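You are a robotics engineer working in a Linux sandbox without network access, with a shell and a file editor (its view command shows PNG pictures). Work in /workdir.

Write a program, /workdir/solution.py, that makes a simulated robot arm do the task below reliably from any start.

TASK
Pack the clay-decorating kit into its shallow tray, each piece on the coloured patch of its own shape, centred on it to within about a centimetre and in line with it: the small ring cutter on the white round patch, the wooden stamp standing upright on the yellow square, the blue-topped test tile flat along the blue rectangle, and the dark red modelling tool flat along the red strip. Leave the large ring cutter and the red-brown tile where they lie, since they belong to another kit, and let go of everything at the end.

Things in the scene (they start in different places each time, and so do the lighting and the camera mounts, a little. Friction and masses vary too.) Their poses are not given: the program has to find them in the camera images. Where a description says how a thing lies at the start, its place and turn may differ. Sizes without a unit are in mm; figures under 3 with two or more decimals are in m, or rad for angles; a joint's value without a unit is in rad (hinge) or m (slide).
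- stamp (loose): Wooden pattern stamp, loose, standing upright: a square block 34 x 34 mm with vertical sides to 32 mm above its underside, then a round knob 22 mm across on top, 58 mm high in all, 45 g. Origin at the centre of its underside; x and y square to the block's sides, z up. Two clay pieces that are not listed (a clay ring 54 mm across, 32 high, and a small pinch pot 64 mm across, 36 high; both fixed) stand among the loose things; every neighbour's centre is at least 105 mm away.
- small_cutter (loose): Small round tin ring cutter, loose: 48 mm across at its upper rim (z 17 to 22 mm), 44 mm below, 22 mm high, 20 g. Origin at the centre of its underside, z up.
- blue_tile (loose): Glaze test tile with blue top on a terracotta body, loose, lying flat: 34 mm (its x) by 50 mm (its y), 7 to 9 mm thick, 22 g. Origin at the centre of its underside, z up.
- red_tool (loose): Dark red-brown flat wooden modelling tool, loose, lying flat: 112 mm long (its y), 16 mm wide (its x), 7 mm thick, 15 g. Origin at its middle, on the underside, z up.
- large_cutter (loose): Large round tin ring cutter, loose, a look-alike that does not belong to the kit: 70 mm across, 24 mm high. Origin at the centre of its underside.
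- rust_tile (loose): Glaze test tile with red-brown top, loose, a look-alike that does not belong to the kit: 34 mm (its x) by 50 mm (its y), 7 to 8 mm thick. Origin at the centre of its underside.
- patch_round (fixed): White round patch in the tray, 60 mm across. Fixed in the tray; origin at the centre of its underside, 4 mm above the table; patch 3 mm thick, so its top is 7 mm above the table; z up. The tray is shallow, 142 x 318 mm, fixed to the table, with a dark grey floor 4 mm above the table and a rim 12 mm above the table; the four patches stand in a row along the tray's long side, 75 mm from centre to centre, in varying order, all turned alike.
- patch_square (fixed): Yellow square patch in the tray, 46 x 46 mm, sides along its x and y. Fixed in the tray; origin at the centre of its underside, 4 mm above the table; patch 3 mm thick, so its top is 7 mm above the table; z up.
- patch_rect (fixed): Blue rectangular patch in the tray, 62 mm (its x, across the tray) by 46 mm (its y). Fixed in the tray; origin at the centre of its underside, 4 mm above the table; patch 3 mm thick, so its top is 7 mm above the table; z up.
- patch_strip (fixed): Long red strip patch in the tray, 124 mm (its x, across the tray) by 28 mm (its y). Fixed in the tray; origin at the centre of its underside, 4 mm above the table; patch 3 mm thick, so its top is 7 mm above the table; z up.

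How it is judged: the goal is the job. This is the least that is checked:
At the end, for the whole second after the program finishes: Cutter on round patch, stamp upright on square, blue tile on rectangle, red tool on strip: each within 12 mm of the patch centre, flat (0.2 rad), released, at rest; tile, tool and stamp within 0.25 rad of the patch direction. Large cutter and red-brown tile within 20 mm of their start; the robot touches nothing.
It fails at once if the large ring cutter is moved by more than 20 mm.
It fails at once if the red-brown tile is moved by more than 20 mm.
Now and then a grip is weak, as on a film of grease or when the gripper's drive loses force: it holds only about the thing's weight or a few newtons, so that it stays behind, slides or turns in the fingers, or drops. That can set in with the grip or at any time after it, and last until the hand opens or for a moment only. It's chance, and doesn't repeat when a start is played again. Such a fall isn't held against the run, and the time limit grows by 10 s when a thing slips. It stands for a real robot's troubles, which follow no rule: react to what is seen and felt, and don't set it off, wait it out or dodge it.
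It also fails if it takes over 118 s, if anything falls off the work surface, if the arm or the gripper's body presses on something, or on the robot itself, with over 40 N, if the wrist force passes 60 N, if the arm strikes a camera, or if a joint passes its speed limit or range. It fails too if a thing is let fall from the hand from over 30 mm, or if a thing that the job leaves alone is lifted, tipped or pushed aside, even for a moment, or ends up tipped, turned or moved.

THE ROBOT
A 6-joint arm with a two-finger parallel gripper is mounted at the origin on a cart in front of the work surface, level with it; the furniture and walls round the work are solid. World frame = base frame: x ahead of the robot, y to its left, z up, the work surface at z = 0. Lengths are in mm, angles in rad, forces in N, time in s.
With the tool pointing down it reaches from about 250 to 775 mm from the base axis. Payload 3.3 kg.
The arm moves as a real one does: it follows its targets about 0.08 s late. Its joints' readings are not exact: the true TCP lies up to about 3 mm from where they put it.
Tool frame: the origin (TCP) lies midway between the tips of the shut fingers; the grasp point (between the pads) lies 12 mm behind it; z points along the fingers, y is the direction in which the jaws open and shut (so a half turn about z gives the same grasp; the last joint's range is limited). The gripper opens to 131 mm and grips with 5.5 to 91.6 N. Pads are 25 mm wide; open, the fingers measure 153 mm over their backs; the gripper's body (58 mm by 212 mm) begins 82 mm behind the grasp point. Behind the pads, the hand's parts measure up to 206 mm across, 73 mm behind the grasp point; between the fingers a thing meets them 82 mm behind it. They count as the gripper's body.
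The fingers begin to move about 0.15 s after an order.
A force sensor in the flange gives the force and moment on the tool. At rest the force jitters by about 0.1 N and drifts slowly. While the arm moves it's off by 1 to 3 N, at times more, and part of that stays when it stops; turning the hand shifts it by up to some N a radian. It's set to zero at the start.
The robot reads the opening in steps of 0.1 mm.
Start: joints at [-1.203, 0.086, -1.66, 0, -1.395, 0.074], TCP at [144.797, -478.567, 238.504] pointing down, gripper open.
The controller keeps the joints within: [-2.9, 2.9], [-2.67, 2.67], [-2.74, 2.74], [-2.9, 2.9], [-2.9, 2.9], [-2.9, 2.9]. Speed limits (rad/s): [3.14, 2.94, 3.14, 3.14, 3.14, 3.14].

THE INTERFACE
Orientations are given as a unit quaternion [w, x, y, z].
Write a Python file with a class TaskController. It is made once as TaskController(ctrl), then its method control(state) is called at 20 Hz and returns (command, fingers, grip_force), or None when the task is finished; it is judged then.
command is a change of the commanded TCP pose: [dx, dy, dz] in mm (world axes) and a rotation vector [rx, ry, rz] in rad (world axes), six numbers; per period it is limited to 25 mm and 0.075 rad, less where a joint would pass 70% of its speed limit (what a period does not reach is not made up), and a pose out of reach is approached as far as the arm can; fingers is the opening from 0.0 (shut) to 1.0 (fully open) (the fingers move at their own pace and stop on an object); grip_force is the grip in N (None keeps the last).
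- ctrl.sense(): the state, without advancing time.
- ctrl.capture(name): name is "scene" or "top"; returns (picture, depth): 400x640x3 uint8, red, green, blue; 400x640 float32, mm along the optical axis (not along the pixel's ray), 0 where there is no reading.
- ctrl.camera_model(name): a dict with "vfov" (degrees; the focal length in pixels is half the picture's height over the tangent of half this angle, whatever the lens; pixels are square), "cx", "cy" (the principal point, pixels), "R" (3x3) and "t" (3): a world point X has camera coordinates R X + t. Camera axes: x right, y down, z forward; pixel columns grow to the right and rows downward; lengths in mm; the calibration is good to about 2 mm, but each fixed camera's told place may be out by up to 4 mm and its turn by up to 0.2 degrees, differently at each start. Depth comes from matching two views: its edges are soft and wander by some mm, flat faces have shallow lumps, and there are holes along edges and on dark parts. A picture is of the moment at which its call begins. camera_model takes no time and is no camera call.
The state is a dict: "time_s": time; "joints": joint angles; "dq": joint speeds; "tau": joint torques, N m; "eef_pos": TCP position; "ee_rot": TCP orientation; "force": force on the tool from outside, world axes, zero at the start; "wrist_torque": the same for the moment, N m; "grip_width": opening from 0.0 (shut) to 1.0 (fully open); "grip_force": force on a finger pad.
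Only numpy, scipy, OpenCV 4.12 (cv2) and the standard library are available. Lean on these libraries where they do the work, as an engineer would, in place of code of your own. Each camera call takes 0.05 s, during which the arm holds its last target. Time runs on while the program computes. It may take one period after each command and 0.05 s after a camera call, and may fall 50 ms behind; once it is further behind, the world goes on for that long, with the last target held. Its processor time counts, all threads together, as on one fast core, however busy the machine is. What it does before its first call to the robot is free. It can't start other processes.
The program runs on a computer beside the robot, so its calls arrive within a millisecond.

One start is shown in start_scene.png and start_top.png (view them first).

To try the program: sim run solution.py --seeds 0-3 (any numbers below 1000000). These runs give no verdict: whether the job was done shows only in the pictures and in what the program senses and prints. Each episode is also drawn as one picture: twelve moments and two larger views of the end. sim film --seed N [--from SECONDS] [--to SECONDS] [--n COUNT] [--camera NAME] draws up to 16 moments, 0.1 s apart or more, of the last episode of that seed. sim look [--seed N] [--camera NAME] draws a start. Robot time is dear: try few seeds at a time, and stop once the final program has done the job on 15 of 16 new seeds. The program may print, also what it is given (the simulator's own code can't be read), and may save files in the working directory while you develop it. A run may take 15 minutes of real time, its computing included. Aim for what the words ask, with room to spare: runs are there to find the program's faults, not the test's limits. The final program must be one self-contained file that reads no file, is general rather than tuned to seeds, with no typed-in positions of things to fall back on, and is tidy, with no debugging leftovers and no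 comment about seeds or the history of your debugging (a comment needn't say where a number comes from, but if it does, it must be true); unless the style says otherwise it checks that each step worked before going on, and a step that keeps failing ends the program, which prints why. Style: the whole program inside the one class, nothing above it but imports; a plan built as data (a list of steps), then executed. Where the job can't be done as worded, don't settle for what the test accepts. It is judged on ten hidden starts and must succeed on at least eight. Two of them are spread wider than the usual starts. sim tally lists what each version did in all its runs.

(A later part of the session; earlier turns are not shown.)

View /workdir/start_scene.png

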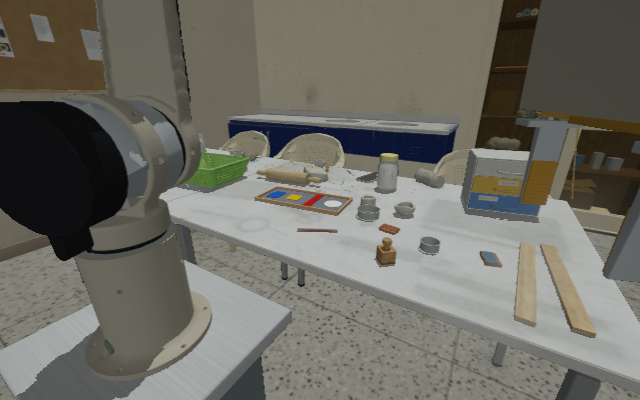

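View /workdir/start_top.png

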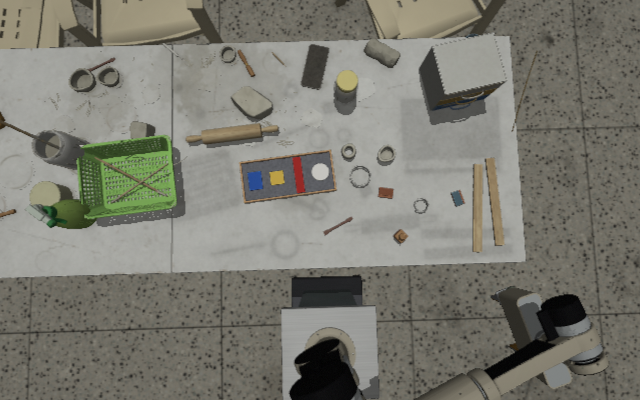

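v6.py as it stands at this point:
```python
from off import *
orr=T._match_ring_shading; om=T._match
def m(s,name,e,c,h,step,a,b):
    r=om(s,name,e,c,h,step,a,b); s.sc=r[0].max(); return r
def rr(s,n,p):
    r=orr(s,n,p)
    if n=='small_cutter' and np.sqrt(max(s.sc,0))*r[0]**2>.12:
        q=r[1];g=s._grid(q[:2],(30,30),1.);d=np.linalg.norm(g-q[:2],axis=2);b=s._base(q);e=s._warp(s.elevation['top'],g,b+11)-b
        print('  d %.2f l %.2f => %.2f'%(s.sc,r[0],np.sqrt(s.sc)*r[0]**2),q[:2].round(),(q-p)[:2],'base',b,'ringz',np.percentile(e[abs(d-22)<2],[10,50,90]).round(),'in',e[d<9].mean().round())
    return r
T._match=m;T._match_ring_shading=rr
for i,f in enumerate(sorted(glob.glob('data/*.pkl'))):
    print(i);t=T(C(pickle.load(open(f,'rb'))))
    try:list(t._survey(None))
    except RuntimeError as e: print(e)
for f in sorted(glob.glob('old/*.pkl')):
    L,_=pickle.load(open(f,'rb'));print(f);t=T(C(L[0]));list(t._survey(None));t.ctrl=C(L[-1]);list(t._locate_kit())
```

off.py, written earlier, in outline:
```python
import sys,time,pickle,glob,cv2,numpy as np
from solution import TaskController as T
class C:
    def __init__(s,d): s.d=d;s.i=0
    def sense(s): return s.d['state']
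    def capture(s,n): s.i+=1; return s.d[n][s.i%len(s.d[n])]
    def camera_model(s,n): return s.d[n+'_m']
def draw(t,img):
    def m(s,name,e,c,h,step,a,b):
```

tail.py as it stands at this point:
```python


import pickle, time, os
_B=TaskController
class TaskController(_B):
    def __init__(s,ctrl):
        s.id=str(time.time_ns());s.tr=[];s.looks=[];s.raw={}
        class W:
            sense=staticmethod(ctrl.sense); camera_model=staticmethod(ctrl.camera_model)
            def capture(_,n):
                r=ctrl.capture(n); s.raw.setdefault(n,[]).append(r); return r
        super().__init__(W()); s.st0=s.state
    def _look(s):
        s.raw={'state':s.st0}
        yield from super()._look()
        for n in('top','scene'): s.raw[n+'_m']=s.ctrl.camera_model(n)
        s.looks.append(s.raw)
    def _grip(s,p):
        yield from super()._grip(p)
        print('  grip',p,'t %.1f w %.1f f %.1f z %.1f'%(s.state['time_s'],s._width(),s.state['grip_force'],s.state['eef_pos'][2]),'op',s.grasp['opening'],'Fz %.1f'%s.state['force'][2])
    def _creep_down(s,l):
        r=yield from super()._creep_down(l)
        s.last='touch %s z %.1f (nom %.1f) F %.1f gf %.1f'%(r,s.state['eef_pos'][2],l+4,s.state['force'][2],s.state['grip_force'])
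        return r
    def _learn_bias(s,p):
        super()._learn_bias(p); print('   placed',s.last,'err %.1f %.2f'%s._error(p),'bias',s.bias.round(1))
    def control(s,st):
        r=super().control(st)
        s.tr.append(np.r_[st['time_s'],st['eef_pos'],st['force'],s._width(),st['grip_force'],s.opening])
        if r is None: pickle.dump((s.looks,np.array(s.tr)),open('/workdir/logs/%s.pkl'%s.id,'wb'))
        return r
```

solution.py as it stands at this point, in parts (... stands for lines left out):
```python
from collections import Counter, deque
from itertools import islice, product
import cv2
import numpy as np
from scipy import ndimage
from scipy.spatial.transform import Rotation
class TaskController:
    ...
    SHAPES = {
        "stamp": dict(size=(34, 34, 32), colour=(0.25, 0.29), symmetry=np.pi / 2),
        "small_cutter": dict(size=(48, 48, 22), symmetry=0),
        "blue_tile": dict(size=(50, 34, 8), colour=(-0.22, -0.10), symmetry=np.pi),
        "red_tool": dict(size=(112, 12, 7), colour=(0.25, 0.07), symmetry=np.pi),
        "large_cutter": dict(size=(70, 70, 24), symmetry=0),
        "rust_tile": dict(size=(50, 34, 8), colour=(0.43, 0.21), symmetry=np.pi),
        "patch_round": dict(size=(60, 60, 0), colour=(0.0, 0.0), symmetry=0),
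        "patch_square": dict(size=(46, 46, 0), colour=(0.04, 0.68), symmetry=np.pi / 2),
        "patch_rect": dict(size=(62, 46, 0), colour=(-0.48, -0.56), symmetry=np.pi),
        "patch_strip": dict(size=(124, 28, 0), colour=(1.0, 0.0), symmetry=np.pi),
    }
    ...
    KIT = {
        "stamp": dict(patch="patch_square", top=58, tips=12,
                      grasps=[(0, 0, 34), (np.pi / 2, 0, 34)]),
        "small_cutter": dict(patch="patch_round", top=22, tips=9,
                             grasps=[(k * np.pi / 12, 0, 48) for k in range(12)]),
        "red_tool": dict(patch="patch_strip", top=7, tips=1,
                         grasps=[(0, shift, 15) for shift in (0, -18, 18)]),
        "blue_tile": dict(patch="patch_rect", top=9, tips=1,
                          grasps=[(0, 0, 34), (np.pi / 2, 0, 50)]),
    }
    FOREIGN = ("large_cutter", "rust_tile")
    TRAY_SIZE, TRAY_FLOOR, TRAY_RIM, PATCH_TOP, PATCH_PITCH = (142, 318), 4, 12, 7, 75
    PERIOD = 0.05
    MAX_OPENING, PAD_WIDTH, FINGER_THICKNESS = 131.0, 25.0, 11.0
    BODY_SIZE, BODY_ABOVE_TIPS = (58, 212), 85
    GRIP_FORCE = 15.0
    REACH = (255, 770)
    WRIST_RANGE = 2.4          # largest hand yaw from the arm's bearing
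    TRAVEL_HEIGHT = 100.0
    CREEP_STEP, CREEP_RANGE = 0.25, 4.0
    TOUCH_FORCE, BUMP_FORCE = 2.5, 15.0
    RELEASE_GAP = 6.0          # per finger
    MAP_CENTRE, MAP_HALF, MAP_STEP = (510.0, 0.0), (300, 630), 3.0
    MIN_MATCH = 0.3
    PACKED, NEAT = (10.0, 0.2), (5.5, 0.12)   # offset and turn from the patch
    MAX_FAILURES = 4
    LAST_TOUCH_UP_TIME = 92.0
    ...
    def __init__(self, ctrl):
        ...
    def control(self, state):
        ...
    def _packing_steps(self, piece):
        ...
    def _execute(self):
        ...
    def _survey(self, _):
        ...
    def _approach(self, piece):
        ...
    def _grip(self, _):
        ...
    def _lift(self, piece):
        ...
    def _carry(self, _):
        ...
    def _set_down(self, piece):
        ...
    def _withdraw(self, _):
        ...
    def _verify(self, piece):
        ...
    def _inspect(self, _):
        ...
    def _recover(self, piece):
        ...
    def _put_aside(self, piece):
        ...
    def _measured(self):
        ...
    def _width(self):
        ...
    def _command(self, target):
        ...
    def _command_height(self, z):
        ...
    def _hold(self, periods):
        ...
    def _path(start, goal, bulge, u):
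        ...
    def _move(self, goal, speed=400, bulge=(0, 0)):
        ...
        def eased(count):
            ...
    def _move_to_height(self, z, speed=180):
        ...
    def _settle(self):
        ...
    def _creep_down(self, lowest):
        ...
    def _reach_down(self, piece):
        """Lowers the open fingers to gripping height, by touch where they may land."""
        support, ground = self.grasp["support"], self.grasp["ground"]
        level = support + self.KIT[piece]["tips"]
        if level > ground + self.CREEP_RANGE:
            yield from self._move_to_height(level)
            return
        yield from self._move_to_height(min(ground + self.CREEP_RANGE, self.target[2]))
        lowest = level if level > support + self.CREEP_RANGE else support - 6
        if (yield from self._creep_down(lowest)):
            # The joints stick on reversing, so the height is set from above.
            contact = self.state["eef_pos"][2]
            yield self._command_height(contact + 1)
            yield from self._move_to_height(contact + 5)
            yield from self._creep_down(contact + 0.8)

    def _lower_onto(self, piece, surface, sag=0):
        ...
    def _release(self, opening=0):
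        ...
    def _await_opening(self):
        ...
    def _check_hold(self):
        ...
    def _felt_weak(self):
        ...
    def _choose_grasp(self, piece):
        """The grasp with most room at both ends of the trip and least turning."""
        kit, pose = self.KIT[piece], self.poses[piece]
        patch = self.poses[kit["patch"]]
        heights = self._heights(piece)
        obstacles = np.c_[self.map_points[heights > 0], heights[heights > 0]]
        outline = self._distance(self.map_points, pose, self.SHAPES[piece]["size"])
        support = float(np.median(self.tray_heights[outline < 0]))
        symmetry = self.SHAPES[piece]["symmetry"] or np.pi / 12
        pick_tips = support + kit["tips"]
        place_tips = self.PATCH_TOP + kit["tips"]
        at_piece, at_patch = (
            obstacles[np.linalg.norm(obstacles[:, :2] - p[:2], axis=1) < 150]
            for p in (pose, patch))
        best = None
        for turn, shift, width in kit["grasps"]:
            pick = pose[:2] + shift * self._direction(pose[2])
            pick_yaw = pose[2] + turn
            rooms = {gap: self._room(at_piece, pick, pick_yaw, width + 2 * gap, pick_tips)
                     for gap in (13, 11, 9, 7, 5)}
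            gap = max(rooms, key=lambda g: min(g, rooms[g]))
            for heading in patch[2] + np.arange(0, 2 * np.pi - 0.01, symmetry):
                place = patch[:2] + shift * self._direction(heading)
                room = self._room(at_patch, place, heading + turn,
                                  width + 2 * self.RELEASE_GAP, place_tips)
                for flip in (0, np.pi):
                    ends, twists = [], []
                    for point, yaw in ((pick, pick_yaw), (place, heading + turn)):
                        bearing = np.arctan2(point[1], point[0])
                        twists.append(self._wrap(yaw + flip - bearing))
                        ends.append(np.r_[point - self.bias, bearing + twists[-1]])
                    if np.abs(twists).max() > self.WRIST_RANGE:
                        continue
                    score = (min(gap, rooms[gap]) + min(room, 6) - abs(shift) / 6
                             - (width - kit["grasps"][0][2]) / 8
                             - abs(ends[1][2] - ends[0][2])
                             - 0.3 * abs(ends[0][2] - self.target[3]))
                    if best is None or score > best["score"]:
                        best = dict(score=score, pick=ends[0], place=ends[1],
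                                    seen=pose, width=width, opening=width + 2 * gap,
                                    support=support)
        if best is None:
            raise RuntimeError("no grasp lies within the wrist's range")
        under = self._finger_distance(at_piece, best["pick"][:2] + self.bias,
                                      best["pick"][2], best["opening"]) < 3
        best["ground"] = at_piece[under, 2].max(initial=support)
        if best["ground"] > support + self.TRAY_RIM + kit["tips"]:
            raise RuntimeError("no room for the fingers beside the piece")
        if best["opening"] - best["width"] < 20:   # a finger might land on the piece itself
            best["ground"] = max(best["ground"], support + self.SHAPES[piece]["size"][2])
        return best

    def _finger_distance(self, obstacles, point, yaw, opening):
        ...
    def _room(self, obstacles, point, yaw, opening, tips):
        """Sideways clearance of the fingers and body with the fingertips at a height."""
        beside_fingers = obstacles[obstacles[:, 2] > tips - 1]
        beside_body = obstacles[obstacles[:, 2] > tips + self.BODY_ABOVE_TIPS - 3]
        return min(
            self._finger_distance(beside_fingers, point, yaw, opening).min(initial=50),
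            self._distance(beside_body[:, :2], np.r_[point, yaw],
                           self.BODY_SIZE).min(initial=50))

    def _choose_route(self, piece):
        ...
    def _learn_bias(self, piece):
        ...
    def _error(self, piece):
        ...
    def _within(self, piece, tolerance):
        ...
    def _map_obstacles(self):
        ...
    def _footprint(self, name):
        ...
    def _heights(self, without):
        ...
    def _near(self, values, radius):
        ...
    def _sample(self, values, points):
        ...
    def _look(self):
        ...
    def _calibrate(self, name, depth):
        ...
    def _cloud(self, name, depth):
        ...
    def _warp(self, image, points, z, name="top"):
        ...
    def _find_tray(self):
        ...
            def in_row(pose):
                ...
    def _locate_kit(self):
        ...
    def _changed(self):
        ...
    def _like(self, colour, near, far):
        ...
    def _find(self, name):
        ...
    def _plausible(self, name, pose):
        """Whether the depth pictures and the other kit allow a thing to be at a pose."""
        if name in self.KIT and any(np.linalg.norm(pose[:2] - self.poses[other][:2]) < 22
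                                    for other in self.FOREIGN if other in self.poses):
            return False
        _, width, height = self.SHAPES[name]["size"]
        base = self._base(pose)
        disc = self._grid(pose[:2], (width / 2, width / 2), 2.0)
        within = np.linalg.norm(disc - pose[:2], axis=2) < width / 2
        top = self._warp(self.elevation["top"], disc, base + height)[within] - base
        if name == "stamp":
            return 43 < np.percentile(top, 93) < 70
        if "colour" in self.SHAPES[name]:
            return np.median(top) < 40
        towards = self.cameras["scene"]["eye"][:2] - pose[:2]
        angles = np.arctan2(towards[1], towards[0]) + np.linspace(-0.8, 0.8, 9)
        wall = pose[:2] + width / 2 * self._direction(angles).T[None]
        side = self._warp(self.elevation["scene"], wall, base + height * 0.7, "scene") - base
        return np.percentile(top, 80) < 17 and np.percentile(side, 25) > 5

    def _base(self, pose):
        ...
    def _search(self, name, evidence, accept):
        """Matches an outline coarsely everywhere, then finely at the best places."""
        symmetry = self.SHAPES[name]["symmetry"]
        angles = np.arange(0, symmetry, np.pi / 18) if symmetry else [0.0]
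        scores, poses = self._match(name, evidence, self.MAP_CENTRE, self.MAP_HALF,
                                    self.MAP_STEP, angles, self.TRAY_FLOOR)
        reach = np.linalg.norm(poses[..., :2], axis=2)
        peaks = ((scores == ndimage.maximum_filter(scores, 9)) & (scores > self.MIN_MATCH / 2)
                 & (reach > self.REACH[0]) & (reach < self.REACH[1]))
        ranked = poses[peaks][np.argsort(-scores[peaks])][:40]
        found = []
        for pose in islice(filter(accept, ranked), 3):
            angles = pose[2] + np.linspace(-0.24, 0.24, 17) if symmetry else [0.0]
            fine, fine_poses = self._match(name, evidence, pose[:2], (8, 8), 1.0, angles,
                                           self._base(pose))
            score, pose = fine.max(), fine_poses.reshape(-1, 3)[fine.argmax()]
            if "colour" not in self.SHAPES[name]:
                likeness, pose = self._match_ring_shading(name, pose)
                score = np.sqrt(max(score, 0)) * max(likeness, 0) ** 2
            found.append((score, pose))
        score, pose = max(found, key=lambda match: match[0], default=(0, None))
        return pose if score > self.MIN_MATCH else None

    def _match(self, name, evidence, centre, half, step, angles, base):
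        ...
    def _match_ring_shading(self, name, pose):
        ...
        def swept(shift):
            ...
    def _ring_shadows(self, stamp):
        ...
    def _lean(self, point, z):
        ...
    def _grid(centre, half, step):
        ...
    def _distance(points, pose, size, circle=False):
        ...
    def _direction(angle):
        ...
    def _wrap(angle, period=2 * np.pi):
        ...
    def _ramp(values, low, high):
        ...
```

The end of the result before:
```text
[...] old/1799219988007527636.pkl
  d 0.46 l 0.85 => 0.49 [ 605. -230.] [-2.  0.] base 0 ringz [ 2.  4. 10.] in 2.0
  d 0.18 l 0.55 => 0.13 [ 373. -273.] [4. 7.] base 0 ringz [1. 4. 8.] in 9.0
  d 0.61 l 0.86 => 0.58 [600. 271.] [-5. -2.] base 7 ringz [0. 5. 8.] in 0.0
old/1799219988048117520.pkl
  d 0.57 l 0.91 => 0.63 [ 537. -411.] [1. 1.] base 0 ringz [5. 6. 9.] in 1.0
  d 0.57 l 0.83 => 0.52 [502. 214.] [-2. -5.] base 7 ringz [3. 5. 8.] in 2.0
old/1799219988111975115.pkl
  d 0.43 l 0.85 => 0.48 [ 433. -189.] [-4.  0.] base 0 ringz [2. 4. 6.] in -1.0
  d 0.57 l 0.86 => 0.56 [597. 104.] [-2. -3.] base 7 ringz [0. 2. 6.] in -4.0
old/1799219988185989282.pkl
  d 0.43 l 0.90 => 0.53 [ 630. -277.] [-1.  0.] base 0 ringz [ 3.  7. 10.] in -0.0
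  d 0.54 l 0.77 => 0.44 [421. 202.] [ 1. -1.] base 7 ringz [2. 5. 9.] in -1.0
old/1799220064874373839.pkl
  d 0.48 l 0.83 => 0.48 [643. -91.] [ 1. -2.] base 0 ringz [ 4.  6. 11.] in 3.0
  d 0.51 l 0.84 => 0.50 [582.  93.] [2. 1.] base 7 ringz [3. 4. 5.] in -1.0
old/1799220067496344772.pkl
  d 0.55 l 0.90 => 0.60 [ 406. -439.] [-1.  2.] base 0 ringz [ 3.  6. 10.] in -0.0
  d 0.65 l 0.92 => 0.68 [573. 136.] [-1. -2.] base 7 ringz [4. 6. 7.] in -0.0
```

```bash
cd /workdir; cat > ed.py <<'E'
s=open('solution.py').read()
def rep(a,b):
    global s
    assert a in s,a
    s=s.replace(a,b)
rep('''        disc = self._grid(pose[:2], (width / 2, width / 2), 2.0)
        within = np.linalg.norm(disc - pose[:2], axis=2) < width / 2
''','''        radius = width / 2 if "colour" in self.SHAPES[name] else width / 2 + 6
        disc = self._grid(pose[:2], (radius, radius), 2.0)
        within = np.linalg.norm(disc - pose[:2], axis=2) < radius
''')
rep("np.percentile(top, 80) < 17","np.percentile(top, 80) < 14")
rep("np.sqrt(max(score, 0)) *","np.sqrt(max(2 * score, 0)) *")
open('solution.py','w').write(s)
s=open('tail.py').read()
s=s.replace("s.looks.append(s.raw)","s.looks=s.looks[:1]+s.looks[1:][-2:]+[s.raw]")
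open('tail.py','w').write(s)
E
python3 ed.py; OMP_NUM_THREADS=1 python3 v6.py | grep -v "l 0.[89]" | tr '\n' ' '; echo; rm logs/*; cat solution.py tail.py > dev.py; sim run dev.py --seeds 12-15 | grep -v -e drawn -e printed
```

```text
0 1 2 3   d 0.18 l 0.56 => 0.13 [ 394. -207.] [9. 0.] base 0 ringz [1. 4. 8.] in 9.0 4 5 6 7 8 9 10 11   d 0.22 l 0.58 => 0.16 [ 494. -180.] [1. 6.] base 0 ringz [1. 4. 6.] in 7.0 12 13 14 15 16   d 0.36 l 0.75 => 0.34 [ 460. -156.] [-1. -2.] base 0 ringz [2. 4. 7.] in -1.0 old/1799219988007527636.pkl   d 0.18 l 0.55 => 0.13 [ 373. -273.] [4. 7.] base 0 ringz [1. 4. 8.] in 9.0 old/1799219988048117520.pkl old/1799219988111975115.pkl old/1799219988185989282.pkl   d 0.54 l 0.77 => 0.44 [421. 202.] [ 1. -1.] base 7 ringz [2. 5. 9.] in -1.0 old/1799220064874373839.pkl old/1799220067496344772.pkl 
seed 12: ran (71.54 s, 2.34 s of it while the program computed)
  peaks (forces smoothed over 0.04 s; joint_speed as a share of its limit): {'wrist_N': 18.57, 'joint_speed': 0.35}
      grip stamp t 5.2 w 34.0 f 14.9 z 11.1 op 60 Fz 0.7
    5.6 s: lift stamp failed: the piece slipped (fingers at 20.5 mm)
      grip stamp t 18.2 w 33.8 f 15.0 z 11.1 op 60 Fz 0.8
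       placed touch True z 17.8 (nom 18.1) F 4.1 gf 15.0 err 3.6 0.01 bias [0.5 2.5]
      grip small_cutter t 28.7 w 45.3 f 15.0 z 8.1 op 74 Fz 0.5
       placed touch True z 14.9 (nom 15.1) F 5.2 gf 15.0 err 2.7 0.00 bias [-1.3  2.5]
      grip red_tool t 44.9 w 13.6 f 14.1 z 1.6 op 41 Fz 1.8
       placed touch True z 8.6 (nom 8.6) F 18.2 gf 18.7 err 0.8 0.02 bias [-1.2  2.2]
      grip blue_tile t 60.4 w 33.8 f 14.9 z 1.2 op 60 Fz 0.6
       placed touch True z 8.3 (nom 8.2) F 6.0 gf 14.9 err 1.0 0.08 bias [-1.6  2.2]
    stamp packed: 3.6 mm, 0.01 rad off its patch
    small_cutter packed: 2.7 mm, 0.00 rad off its patch
    red_tool packed: 0.8 mm, 0.02 rad off its patch
    blue_tile packed: 1.0 mm, 0.08 rad off its patch
seed 13: ran (66.85 s, 2.25 s of it while the program computed)
  peaks (forces smoothed over 0.04 s; joint_speed as a share of its limit): {'wrist_N': 11.2, 'joint_speed': 0.36}
      grip stamp t 4.3 w 34.0 f 14.9 z 11.1 op 60 Fz -0.4
       placed touch True z 17.9 (nom 18.1) F 8.1 gf 14.9 err 3.4 0.01 bias [ 1.8 -0.2]
      grip small_cutter t 16.8 w 44.4 f 15.0 z 8.1 op 74 Fz 0.7
       placed touch True z 15.2 (nom 15.1) F 2.6 gf 15.0 err 4.2 0.00 bias [ 1.  -0.7]
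      grip red_tool t 29.7 w 13.6 f 14.9 z 1.3 op 41 Fz 5.8
    29.9 s: lift red_tool failed: the piece slipped (fingers at 3.4 mm)
      grip red_tool t 38.5 w 13.7 f 14.1 z 1.2 op 41 Fz 0.3
       placed touch True z 8.3 (nom 8.2) F 6.9 gf 14.9 err 5.0 0.01 bias [0.5 2. ]
      grip blue_tile t 56.9 w 33.7 f 14.9 z 2.0 op 60 Fz 4.7
       placed touch True z 8.8 (nom 9.0) F 4.2 gf 14.9 err 2.7 0.03 bias [0.4 2. ]
    stamp packed: 3.4 mm, 0.01 rad off its patch
    small_cutter packed: 4.2 mm, 0.00 rad off its patch
    red_tool packed: 5.0 mm, 0.01 rad off its patch
    blue_tile packed: 2.7 mm, 0.03 rad off its patch
seed 14: ran (70.31 s, 2.76 s of it while the program computed)
  peaks (forces smoothed over 0.04 s; joint_speed as a share of its limit): {'wrist_N': 24.72, 'joint_speed': 0.31}
      grip stamp t 4.2 w 34.1 f 14.8 z 11.0 op 60 Fz 0.5
       placed touch True z 17.9 (nom 18.0) F 10.3 gf 14.8 err 4.7 0.02 bias [3.  0.6]
      grip small_cutter t 15.9 w 44.4 f 15.0 z 8.2 op 74 Fz -0.0
       placed touch True z 14.9 (nom 15.2) F 3.3 gf 15.0 err 2.3 0.00 bias [2.1 0.5]
      grip red_tool t 29.8 w 12.1 f 13.0 z 2.7 op 41 Fz 7.1
    30.1 s: lift red_tool failed: the piece slipped (fingers at 2.5 mm)
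      grip red_tool t 41.2 w 12.0 f 12.9 z 2.7 op 41 Fz 7.3
    41.5 s: lift red_tool failed: the piece slipped (fingers at 2.4 mm)
      grip red_tool t 52.7 w 11.8 f 13.2 z 2.8 op 41 Fz 7.7
    52.8 s: lift red_tool failed: bumped into something
      grip red_tool t 64.3 w 11.7 f 12.7 z 2.9 op 41 Fz 6.7
    64.4 s: lift red_tool failed: bumped into something
    Stopped: lift red_tool keeps failing: bumped into something
seed 15: ran (61.63 s, 2.03 s of it while the program computed)
  peaks (forces smoothed over 0.04 s; joint_speed as a share of its limit): {'wrist_N': 11.85, 'joint_speed': 0.33}
      grip stamp t 4.0 w 34.1 f 14.8 z 11.0 op 60 Fz 0.6
       placed touch True z 17.8 (nom 18.0) F 10.9 gf 14.8 err 3.4 0.05 bias [-0.1  2.1]
      grip small_cutter t 15.5 w 45.0 f 15.0 z 8.1 op 74 Fz 0.4
       placed touch True z 14.8 (nom 15.1) F 6.1 gf 15.0 err 2.4 0.00 bias [0.8 1.9]
      grip red_tool t 31.8 w 13.7 f 13.9 z 1.5 op 41 Fz 1.6
       placed touch True z 8.6 (nom 8.5) F 3.8 gf 14.2 err 2.9 0.02 bias [0.4 3. ]
      grip blue_tile t 49.6 w 33.8 f 14.8 z 1.1 op 60 Fz 0.5
       placed touch True z 8.4 (nom 8.1) F 3.4 gf 14.8 err 2.8 0.05 bias [1.2 2.5]
    stamp packed: 3.4 mm, 0.05 rad off its patch
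    small_cutter packed: 2.4 mm, 0.00 rad off its patch
    red_tool packed: 2.9 mm, 0.02 rad off its patch
    blue_tile packed: 2.8 mm, 0.05 rad off its patch
4 run
```

```bash
cd /workdir; cat > ed.py <<'E'
s=open('solution.py').read()
def rep(a,b):
    global s
    assert a in s,a
    s=s.replace(a,b)
rep('''            # The joints stick on reversing, so the height is set from above.
            contact = self.state["eef_pos"][2]
            yield self._command_height(contact + 1)
            yield from self._move_to_height(contact + 5)
            yield from self._creep_down(contact + 0.8)
''','''            # The tips stay lightly on the surface: any higher, they ride over thin pieces.
            yield self._command_height(self.state["eef_pos"][2] + 1.0)
            yield from self._hold(2)
''')
rep("tips=1,","tips=0,")
rep("obstacles[:, 2] > tips - 1]","obstacles[:, 2] > tips + 0.5]")
rep('''        support = float(np.median(self.tray_heights[outline < 0]))
''','''        under = self.tray_heights[outline < 0]
        support = float(min(under.max(), self.PATCH_TOP) if np.median(under) > 0 else 0)
''')
open('solution.py','w').write(s)
E
python3 ed.py; rm logs/*; cat solution.py tail.py > dev.py; sim run dev.py --seeds 14-17 | grep -v -e drawn -e printed -e packed
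```

```text
seed 14: ran (66.42 s, 2.42 s of it while the program computed)
  peaks (forces smoothed over 0.04 s; joint_speed as a share of its limit): {'wrist_N': 15.13, 'joint_speed': 0.31}
      grip stamp t 4.3 w 34.1 f 14.8 z 11.0 op 60 Fz 0.5
       placed touch True z 17.9 (nom 18.0) F 10.3 gf 14.8 err 5.1 0.02 bias [3.2 0.7]
      grip small_cutter t 15.9 w 44.4 f 15.0 z 8.2 op 74 Fz 0.1
       placed touch True z 14.9 (nom 15.2) F 2.9 gf 15.0 err 2.3 0.00 bias [2.2 0.5]
      grip red_tool t 28.6 w 14.0 f 15.7 z 0.2 op 41 Fz 5.9
       placed touch True z 6.6 (nom 7.2) F 9.0 gf 16.7 err 9.6 0.02 bias [1.1 6.9]
      grip blue_tile t 41.9 w 33.8 f 16.4 z 0.0 op 60 Fz 8.6
       placed touch True z 6.7 (nom 7.0) F 12.6 gf 19.9 err 1.9 0.02 bias [1.2 6.3]
      grip red_tool t 57.6 w 14.1 f 16.6 z 6.6 op 29 Fz 10.1
       placed touch True z 6.7 (nom 6.6) F 4.3 gf 17.4 err 1.6 0.02 bias [1.1 6.7]
seed 15: ran (59.09 s, 2.04 s of it while the program computed)
  peaks (forces smoothed over 0.04 s; joint_speed as a share of its limit): {'wrist_N': 17.11, 'joint_speed': 0.33}
      grip stamp t 4.2 w 34.1 f 14.8 z 11.0 op 60 Fz 0.6
       placed touch True z 17.8 (nom 18.0) F 11.0 gf 14.8 err 3.9 0.05 bias [-0.1  2.4]
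      grip small_cutter t 15.6 w 45.0 f 15.0 z 8.1 op 74 Fz 0.8
       placed touch True z 14.8 (nom 15.1) F 5.9 gf 15.0 err 1.9 0.00 bias [0.7 2.3]
      grip red_tool t 30.5 w 14.1 f 15.6 z -0.1 op 41 Fz 9.3
       placed touch True z 7.1 (nom 6.9) F 4.7 gf 17.0 err 2.3 0.02 bias [0.5 2.7]
      grip blue_tile t 47.0 w 33.8 f 17.1 z -0.4 op 60 Fz 10.5
       placed touch True z 7.0 (nom 6.6) F 5.2 gf 16.9 err 1.8 0.05 bias [1.  2.3]
seed 16: ran (64.15 s, 2.5 s of it while the program computed)
  peaks (forces smoothed over 0.04 s; joint_speed as a share of its limit): {'wrist_N': 11.62, 'joint_speed': 0.33}
      grip stamp t 5.0 w 33.8 f 15.0 z 11.1 op 60 Fz 0.4
       placed touch True z 18.1 (nom 18.1) F 6.7 gf 15.0 err 3.8 0.01 bias [-1.7  0.4]
      grip small_cutter t 17.5 w 44.9 f 15.0 z 8.3 op 74 Fz 0.1
       placed touch True z 15.2 (nom 15.3) F 4.1 gf 15.0 err 2.4 0.00 bias [-1.2  0.9]
      grip red_tool t 32.1 w 14.1 f 15.4 z 0.2 op 41 Fz 7.6
       placed touch True z 6.8 (nom 7.2) F 4.7 gf 17.5 err 1.8 0.02 bias [-1.1  1.9]
      grip blue_tile t 45.6 w 34.0 f 16.1 z 0.2 op 60 Fz 6.2
    45.9 s: lift blue_tile failed: the piece slipped (fingers at 18.6 mm)
      grip blue_tile t 53.9 w 33.8 f 16.7 z 0.1 op 60 Fz 6.8
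       placed touch True z 6.7 (nom 7.1) F 5.7 gf 17.7 err 1.8 0.02 bias [-1.2  1.5]
seed 17: ran (64.91 s, 2.26 s of it while the program computed)
  peaks (forces smoothed over 0.04 s; joint_speed as a share of its limit): {'wrist_N': 22.74, 'joint_speed': 0.33}
      grip stamp t 4.0 w 33.8 f 15.0 z 10.9 op 60 Fz -0.4
       placed touch True z 18.3 (nom 17.9) F 7.4 gf 15.0 err 5.5 0.05 bias [-2.1  0.2]
      grip small_cutter t 17.9 w 45.8 f 15.0 z 8.2 op 74 Fz 0.5
       placed touch True z 15.2 (nom 15.2) F 4.7 gf 15.0 err 1.3 0.00 bias [-2.4 -0.1]
      grip red_tool t 33.8 w 14.1 f 15.6 z 0.1 op 41 Fz 8.9
       placed touch True z 7.0 (nom 7.1) F 5.0 gf 16.8 err 2.6 0.01 bias [-2.5  1.5]
      grip blue_tile t 49.3 w 33.8 f 17.5 z -0.2 op 60 Fz 10.5
    49.7 s: weak grip on the blue_tile, gripping again
      grip blue_tile t 54.9 w 33.8 f 18.0 z -0.3 op 60 Fz 12.2
       placed touch True z 7.0 (nom 6.7) F 4.9 gf 16.4 err 1.1 0.04 bias [-2.4  1.4]
4 run
```

```bash
cd /workdir; cat > ed.py <<'E'
s=open('solution.py').read()
def rep(a,b):
    global s
    assert a in s,a
    s=s.replace(a,b)
rep('''                    if best is None or score''','''                    if self.grasp and not self.SHAPES[piece]["symmetry"]:
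                        # Crosswise to the last placement, it shows the rest of the bias.
                        score += 1.5 * abs(np.sin(ends[1][2] - self.grasp["place"][2]))
                    if best is None or score''')
open('solution.py','w').write(s)
E
python3 ed.py; cat > inj.py <<'E'


_C=TaskController
class TaskController(_C):
    def _carry(s,p):
        if not hasattr(s,'todo'):
            s.rng=np.random.default_rng(int(abs(s.tray[0])*1000)); s.todo=['stamp']+list(s.rng.choice(list(s.KIT)[1:],2,replace=False))
        if p not in s.todo:
            yield from super()._carry(p); return
        s.todo.remove(p); frac=s.rng.uniform(.15,.85)
        g=s.grasp; D=np.linalg.norm(g['place'][:2]-g['pick'][:2]); n=0
        for c in super()._carry(p):
            if n or np.linalg.norm(s.target[:2]-g['place'][:2])<(1-frac)*D:
                n+=1
                if n==1: print('  INJECT',p,round(s.state['time_s'],1),s.target.round())
                if n<4: c=(c[0],(s.held_width+5)/131,c[2])
            yield c
    def _recover(s,p):
        yield from super()._recover(p)
        print('  after recovery',p,s.poses.get(p))
E
rm logs/*; cat solution.py tail.py inj.py > dev.py; sim run dev.py --seeds 20-23 | grep -v -e printed -e packed
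```

```text
seed 20: ran (17.31 s, 2.26 s of it while the program computed)
  peaks (forces smoothed over 0.04 s; joint_speed as a share of its limit): {'wrist_N': 2.14, 'joint_speed': 0.33}
      grip stamp t 4.0 w 34.1 f 14.9 z 10.9 op 60 Fz 1.1
      INJECT stamp 6.4 [487.  96.  69.  -2.]
    6.8 s: carry stamp failed: the piece slipped (fingers at 24.7 mm)
      after recovery stamp None
    10.7 s: approach stamp failed: the piece is not in view
      after recovery stamp None
    12.2 s: approach stamp failed: the piece is not in view
      after recovery stamp None
    13.8 s: approach stamp failed: the piece is not in view
      after recovery stamp None
    Stopped: approach stamp keeps failing: the piece is not in view
seed 21: ran (83.72 s, 3.47 s of it while the program computed)
  peaks (forces smoothed over 0.04 s; joint_speed as a share of its limit): {'wrist_N': 18.74, 'joint_speed': 0.39}
      grip stamp t 4.2 w 33.8 f 15.0 z 10.9 op 60 Fz -0.1
      INJECT stamp 7.3 [549. 164.  50.  -2.]
    7.7 s: carry stamp failed: the piece slipped (fingers at 24.4 mm)
      after recovery stamp [572.         205.           1.19173048]
      grip stamp t 17.4 w 33.8 f 15.0 z 18.0 op 60 Fz 0.8
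       placed touch True z 18.2 (nom 18.0) F 3.0 gf 15.0 err 1.6 0.12 bias [-1.   0.2]
      grip small_cutter t 29.0 w 44.7 f 15.0 z 8.1 op 74 Fz 0.2
      INJECT small_cutter 30.4 [614.  26.  40.  -0.]
    30.8 s: carry small_cutter failed: the piece slipped (fingers at 35.2 mm)
      after recovery small_cutter [587.  98.   0.]
      grip small_cutter t 39.9 w 44.8 f 15.0 z 15.5 op 74 Fz -0.4
       placed touch True z 16.6 (nom 15.5) F 4.3 gf 15.0 err 2.8 0.00 bias [-0.4  0.1]
      grip red_tool t 51.7 w 14.1 f 16.1 z -0.4 op 41 Fz 9.0
       placed touch True z 6.8 (nom 6.6) F 11.3 gf 18.7 err 2.1 0.00 bias [-0.1  1.5]
      grip blue_tile t 63.6 w 33.8 f 17.1 z -0.1 op 60 Fz 7.3
      INJECT blue_tile 65.1 [461. -27.  28.  -1.]
    65.5 s: carry blue_tile failed: the piece slipped (fingers at 24.4 mm)
      after recovery blue_tile [473.          8.          2.7025268]
      grip blue_tile t 75.0 w 49.8 f 17.6 z -0.3 op 76 Fz 9.0
       placed touch True z 7.0 (nom 6.7) F 2.9 gf 16.6 err 0.9 0.03 bias [-0.3  1.6]
seed 22: ran (109.89 s, 3.79 s of it while the program computed)
  peaks (forces smoothed over 0.04 s; joint_speed as a share of its limit): {'wrist_N': 27.8, 'joint_speed': 0.43}
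      grip stamp t 4.7 w 33.8 f 15.0 z 11.2 op 60 Fz 0.9
      INJECT stamp 6.2 [545.  48.  50.  -1.]
    6.6 s: carry stamp failed: the piece slipped (fingers at 25.2 mm)
      after recovery stamp [583.  55.   0.]
      grip stamp t 20.2 w 34.2 f 14.8 z 12.2 op 60 Fz 1.0
       placed touch True z 18.8 (nom 19.2) F 13.2 gf 14.8 err 1.2 0.04 bias [0.5 0. ]
      grip small_cutter t 30.2 w 45.3 f 15.0 z 8.1 op 74 Fz 0.0
      INJECT small_cutter 31.6 [621. -65.  56.  -0.]
    32.0 s: carry small_cutter failed: the piece slipped (fingers at 35.9 mm)
      after recovery small_cutter [641. -27.   0.]
      grip small_cutter t 40.6 w 45.0 f 15.0 z 8.2 op 74 Fz 0.2
       placed touch True z 14.7 (nom 15.2) F 7.5 gf 15.0 err 4.4 0.00 bias [ 0.6 -0. ]
      grip red_tool t 52.8 w 14.2 f 15.6 z -0.3 op 41 Fz 13.1
       placed touch True z 6.8 (nom 6.7) F 13.5 gf 21.2 err 0.5 0.01 bias [ 0.6 -0.3]
      grip blue_tile t 69.4 w 33.8 f 17.6 z -0.0 op 60 Fz 13.2
      INJECT blue_tile 70.7 [517. 211.  26.   0.]
    71.1 s: carry blue_tile failed: the piece slipped (fingers at 24.4 mm)
      after recovery blue_tile [4.85000000e+02 2.24000000e+02 1.14532925e-01]
    81.9 s: grip blue_tile failed: the fingers closed to 59.5 mm
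      after recovery blue_tile [4.85000000e+02 2.24000000e+02 1.14532925e-01]
    92.7 s: grip blue_tile failed: the fingers closed to 64.5 mm
      after recovery blue_tile [4.85000000e+02 2.24000000e+02 1.14532925e-01]
    103.7 s: grip blue_tile failed: the fingers closed to 59.9 mm
      after recovery blue_tile [4.85000000e+02 2.24000000e+02 1.14532925e-01]
    Stopped: grip blue_tile keeps failing: the fingers closed to 59.9 mm
seed 23: ran (18.19 s, 2.14 s of it while the program computed)
  peaks (forces smoothed over 0.04 s; joint_speed as a share of its limit): {'wrist_N': 3.13, 'joint_speed': 0.4}
      grip stamp t 4.2 w 33.8 f 15.0 z 11.2 op 60 Fz -0.0
      INJECT stamp 6.8 [570. 168.  60.  -2.]
    7.2 s: carry stamp failed: the piece slipped (fingers at 24.4 mm)
      after recovery stamp None
    11.7 s: approach stamp failed: the piece is not in view
      after recovery stamp None
    13.2 s: approach stamp failed: the piece is not in view
      after recovery stamp None
    14.7 s: approach stamp failed: the piece is not in view
      after recovery stamp None
    Stopped: approach stamp keeps failing: the piece is not in view
seed 20 drawn, picture: /workdir/pics/film_45_20.png
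seed 21 drawn, picture: /workdir/pics/film_45_21.png
seed 22 drawn, picture: /workdir/pics/film_45_22.png
seed 23 drawn, picture: /workdir/pics/film_45_23.png
4 run
```

```bash
cd /workdir; mkdir -p drops; cp logs/* drops; cat > v7.py <<'E'
from off import *
o=[]
for f in sorted(glob.glob(sys.argv[1]+'/*.pkl')):
    L,tr=pickle.load(open(f,'rb'));t=T(C(L[0]));list(t._survey(None));t.ctrl=C(L[-1]);list(t._locate_kit())
    g=t._grid(t.tray[:2]+[0,-40],(130,230),.8);im=np.dstack([t._warp(L[-1]['top'][0][0][...,k],g,8) for k in range(3)]).astype('u1')
    z=cv2.applyColorMap(np.clip((t._warp(t.elevation['top'],g,8)+3)*4,0,255).astype('u1'),cv2.COLORMAP_TURBO)[...,::-1]
    sc=cv2.resize(L[-1]['scene'][0][0][160:242,225:369],(576,326),interpolation=cv2.INTER_CUBIC)
    o.append(np.hstack([a.transpose(1,0,2)[::-1,::-1] for a in(im,z)]+[sc]))
cv2.imwrite('a.png',np.vstack(o)[...,::-1])
E
python3 v7.py drops
```

View /workdir/a.png

```text
Traceback (most recent call last):
  File "/workdir/v7.py", line 8, in <module>
    o.append(np.hstack([a.transpose(1,0,2)[::-1,::-1] for a in(im,z)]+[sc]))
             ~~~~~~~~~^^^^^^^^^^^^^^^^^^^^^^^^^^^^^^^^^^^^^^^^^^^^^^^^^^^^^
ValueError: all the input array dimensions except for the concatenation axis must match exactly, but along dimension 0, the array at index 0 has size 325 and the array at index 2 has size 326
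```

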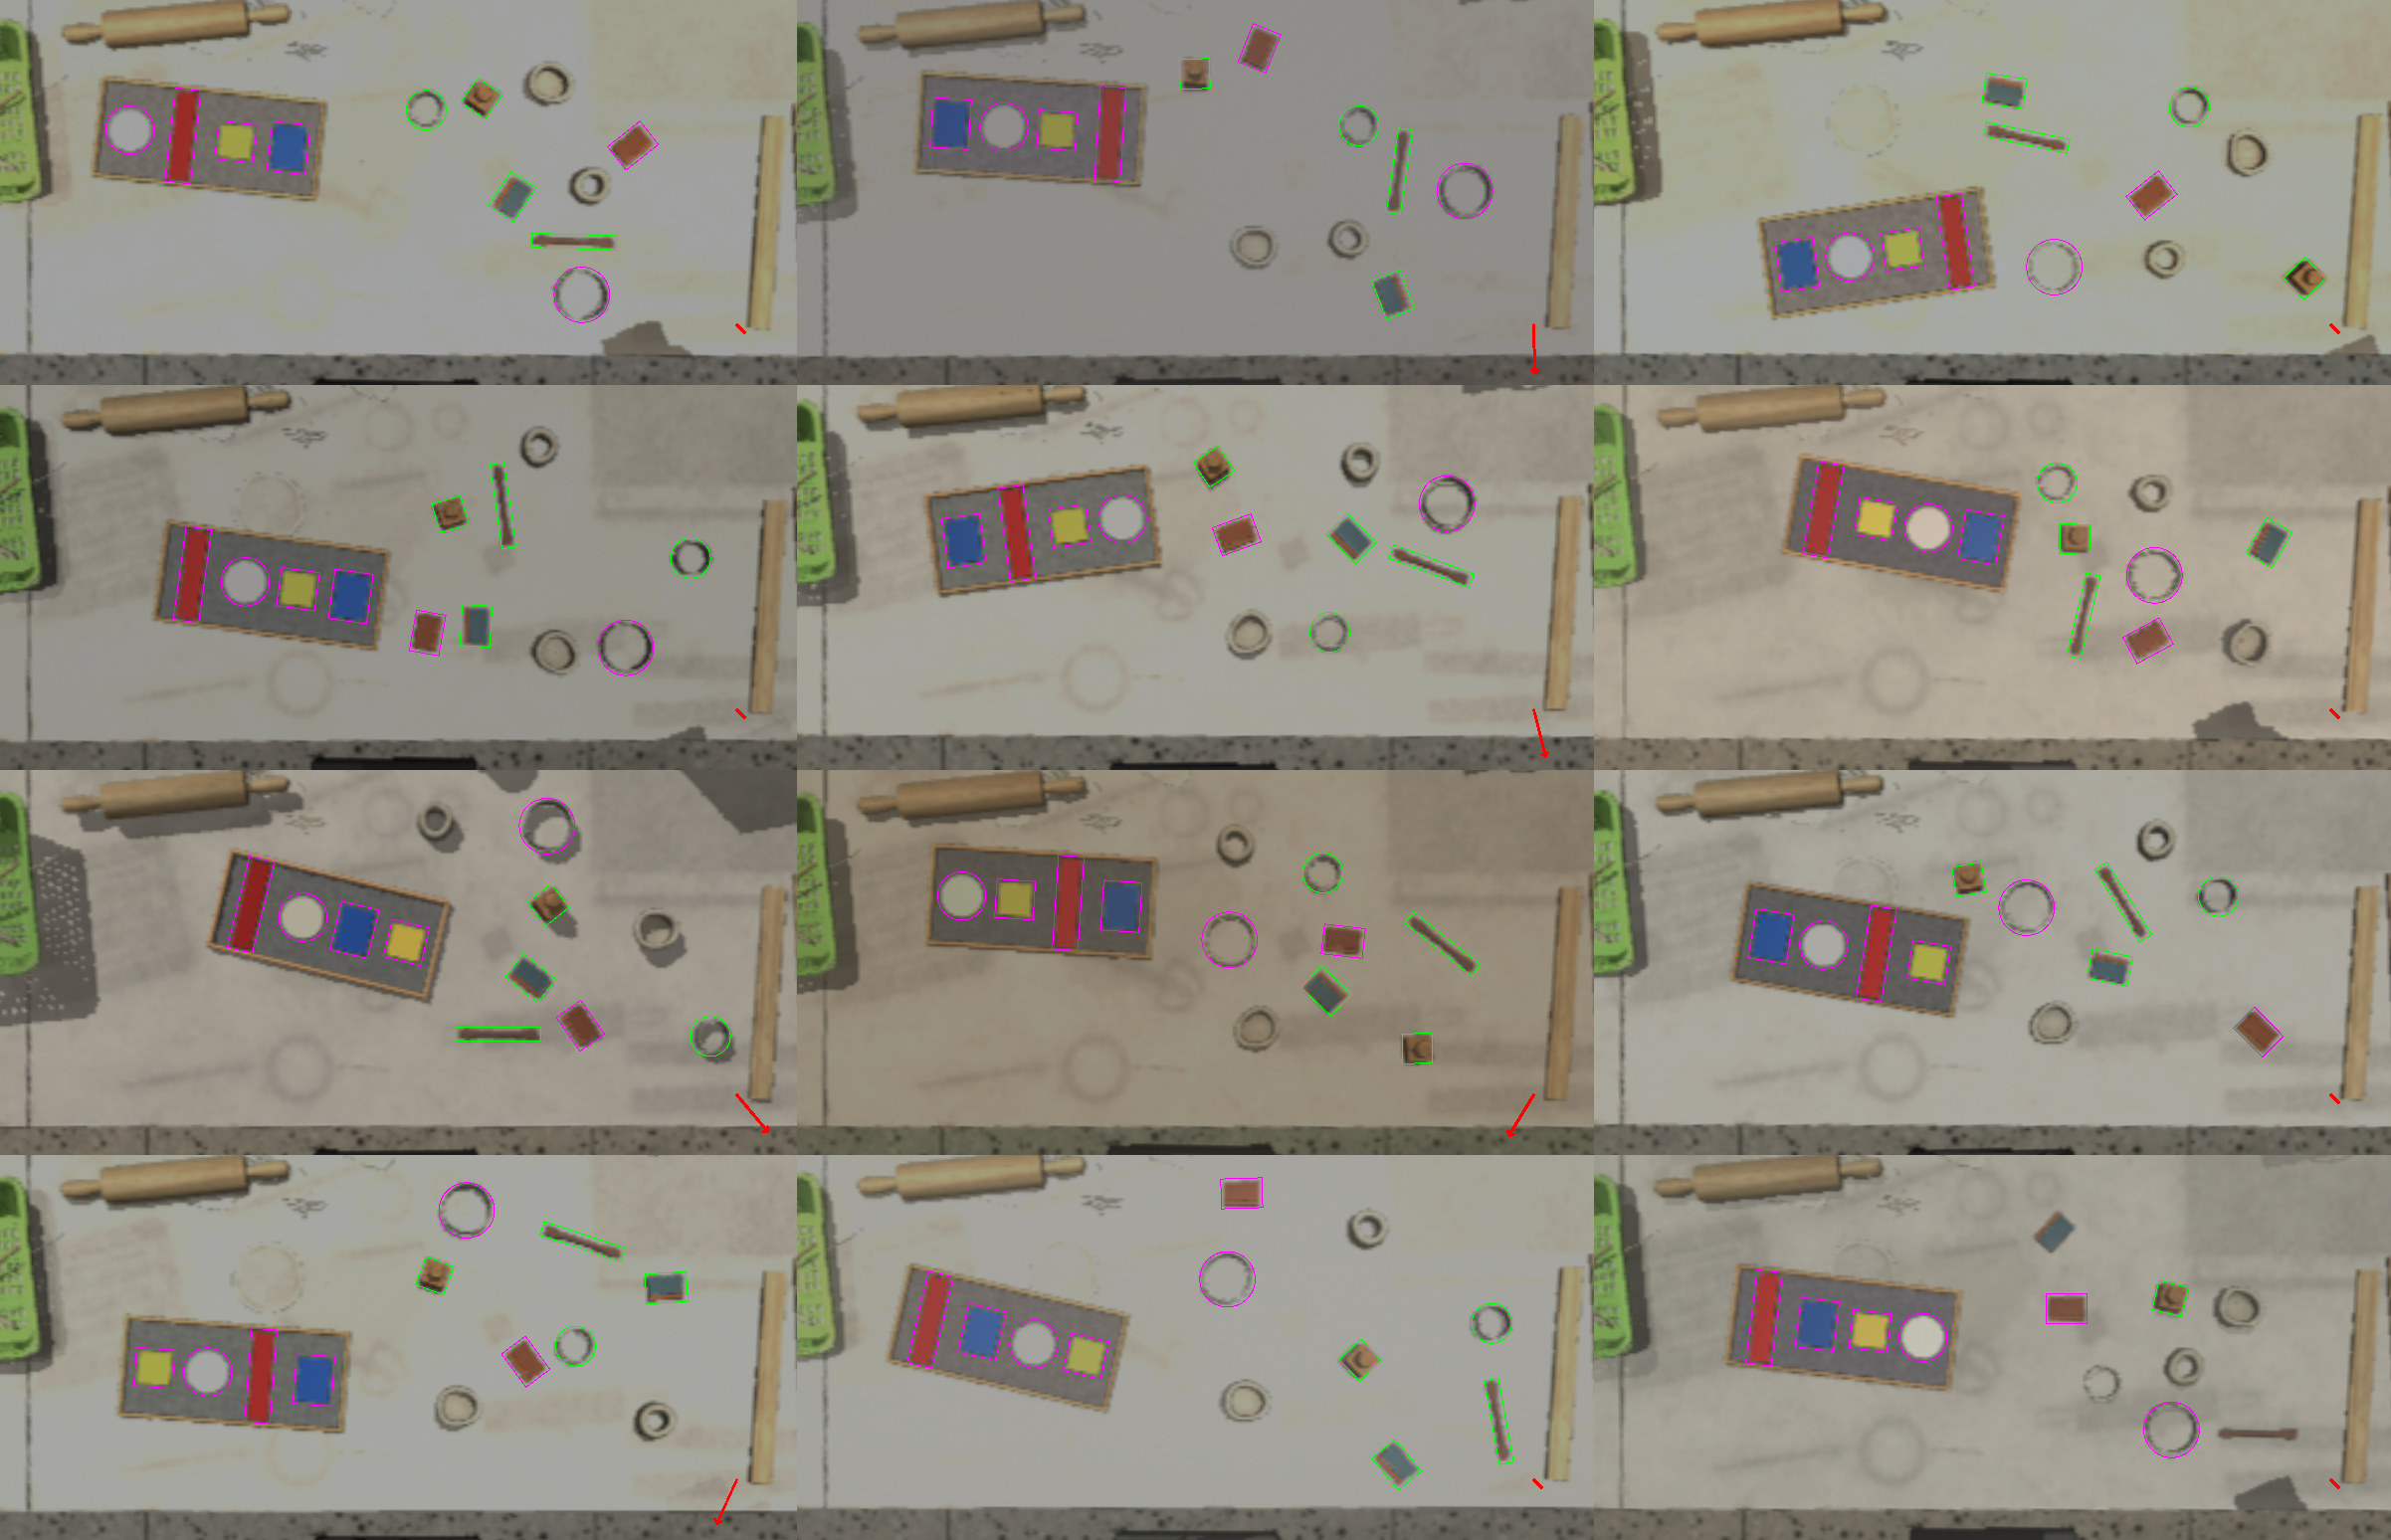

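```bash
cd /workdir; sed -i 's/(576,326)/(576,325)/' v7.py; python3 v7.py drops
```

View /workdir/a.png

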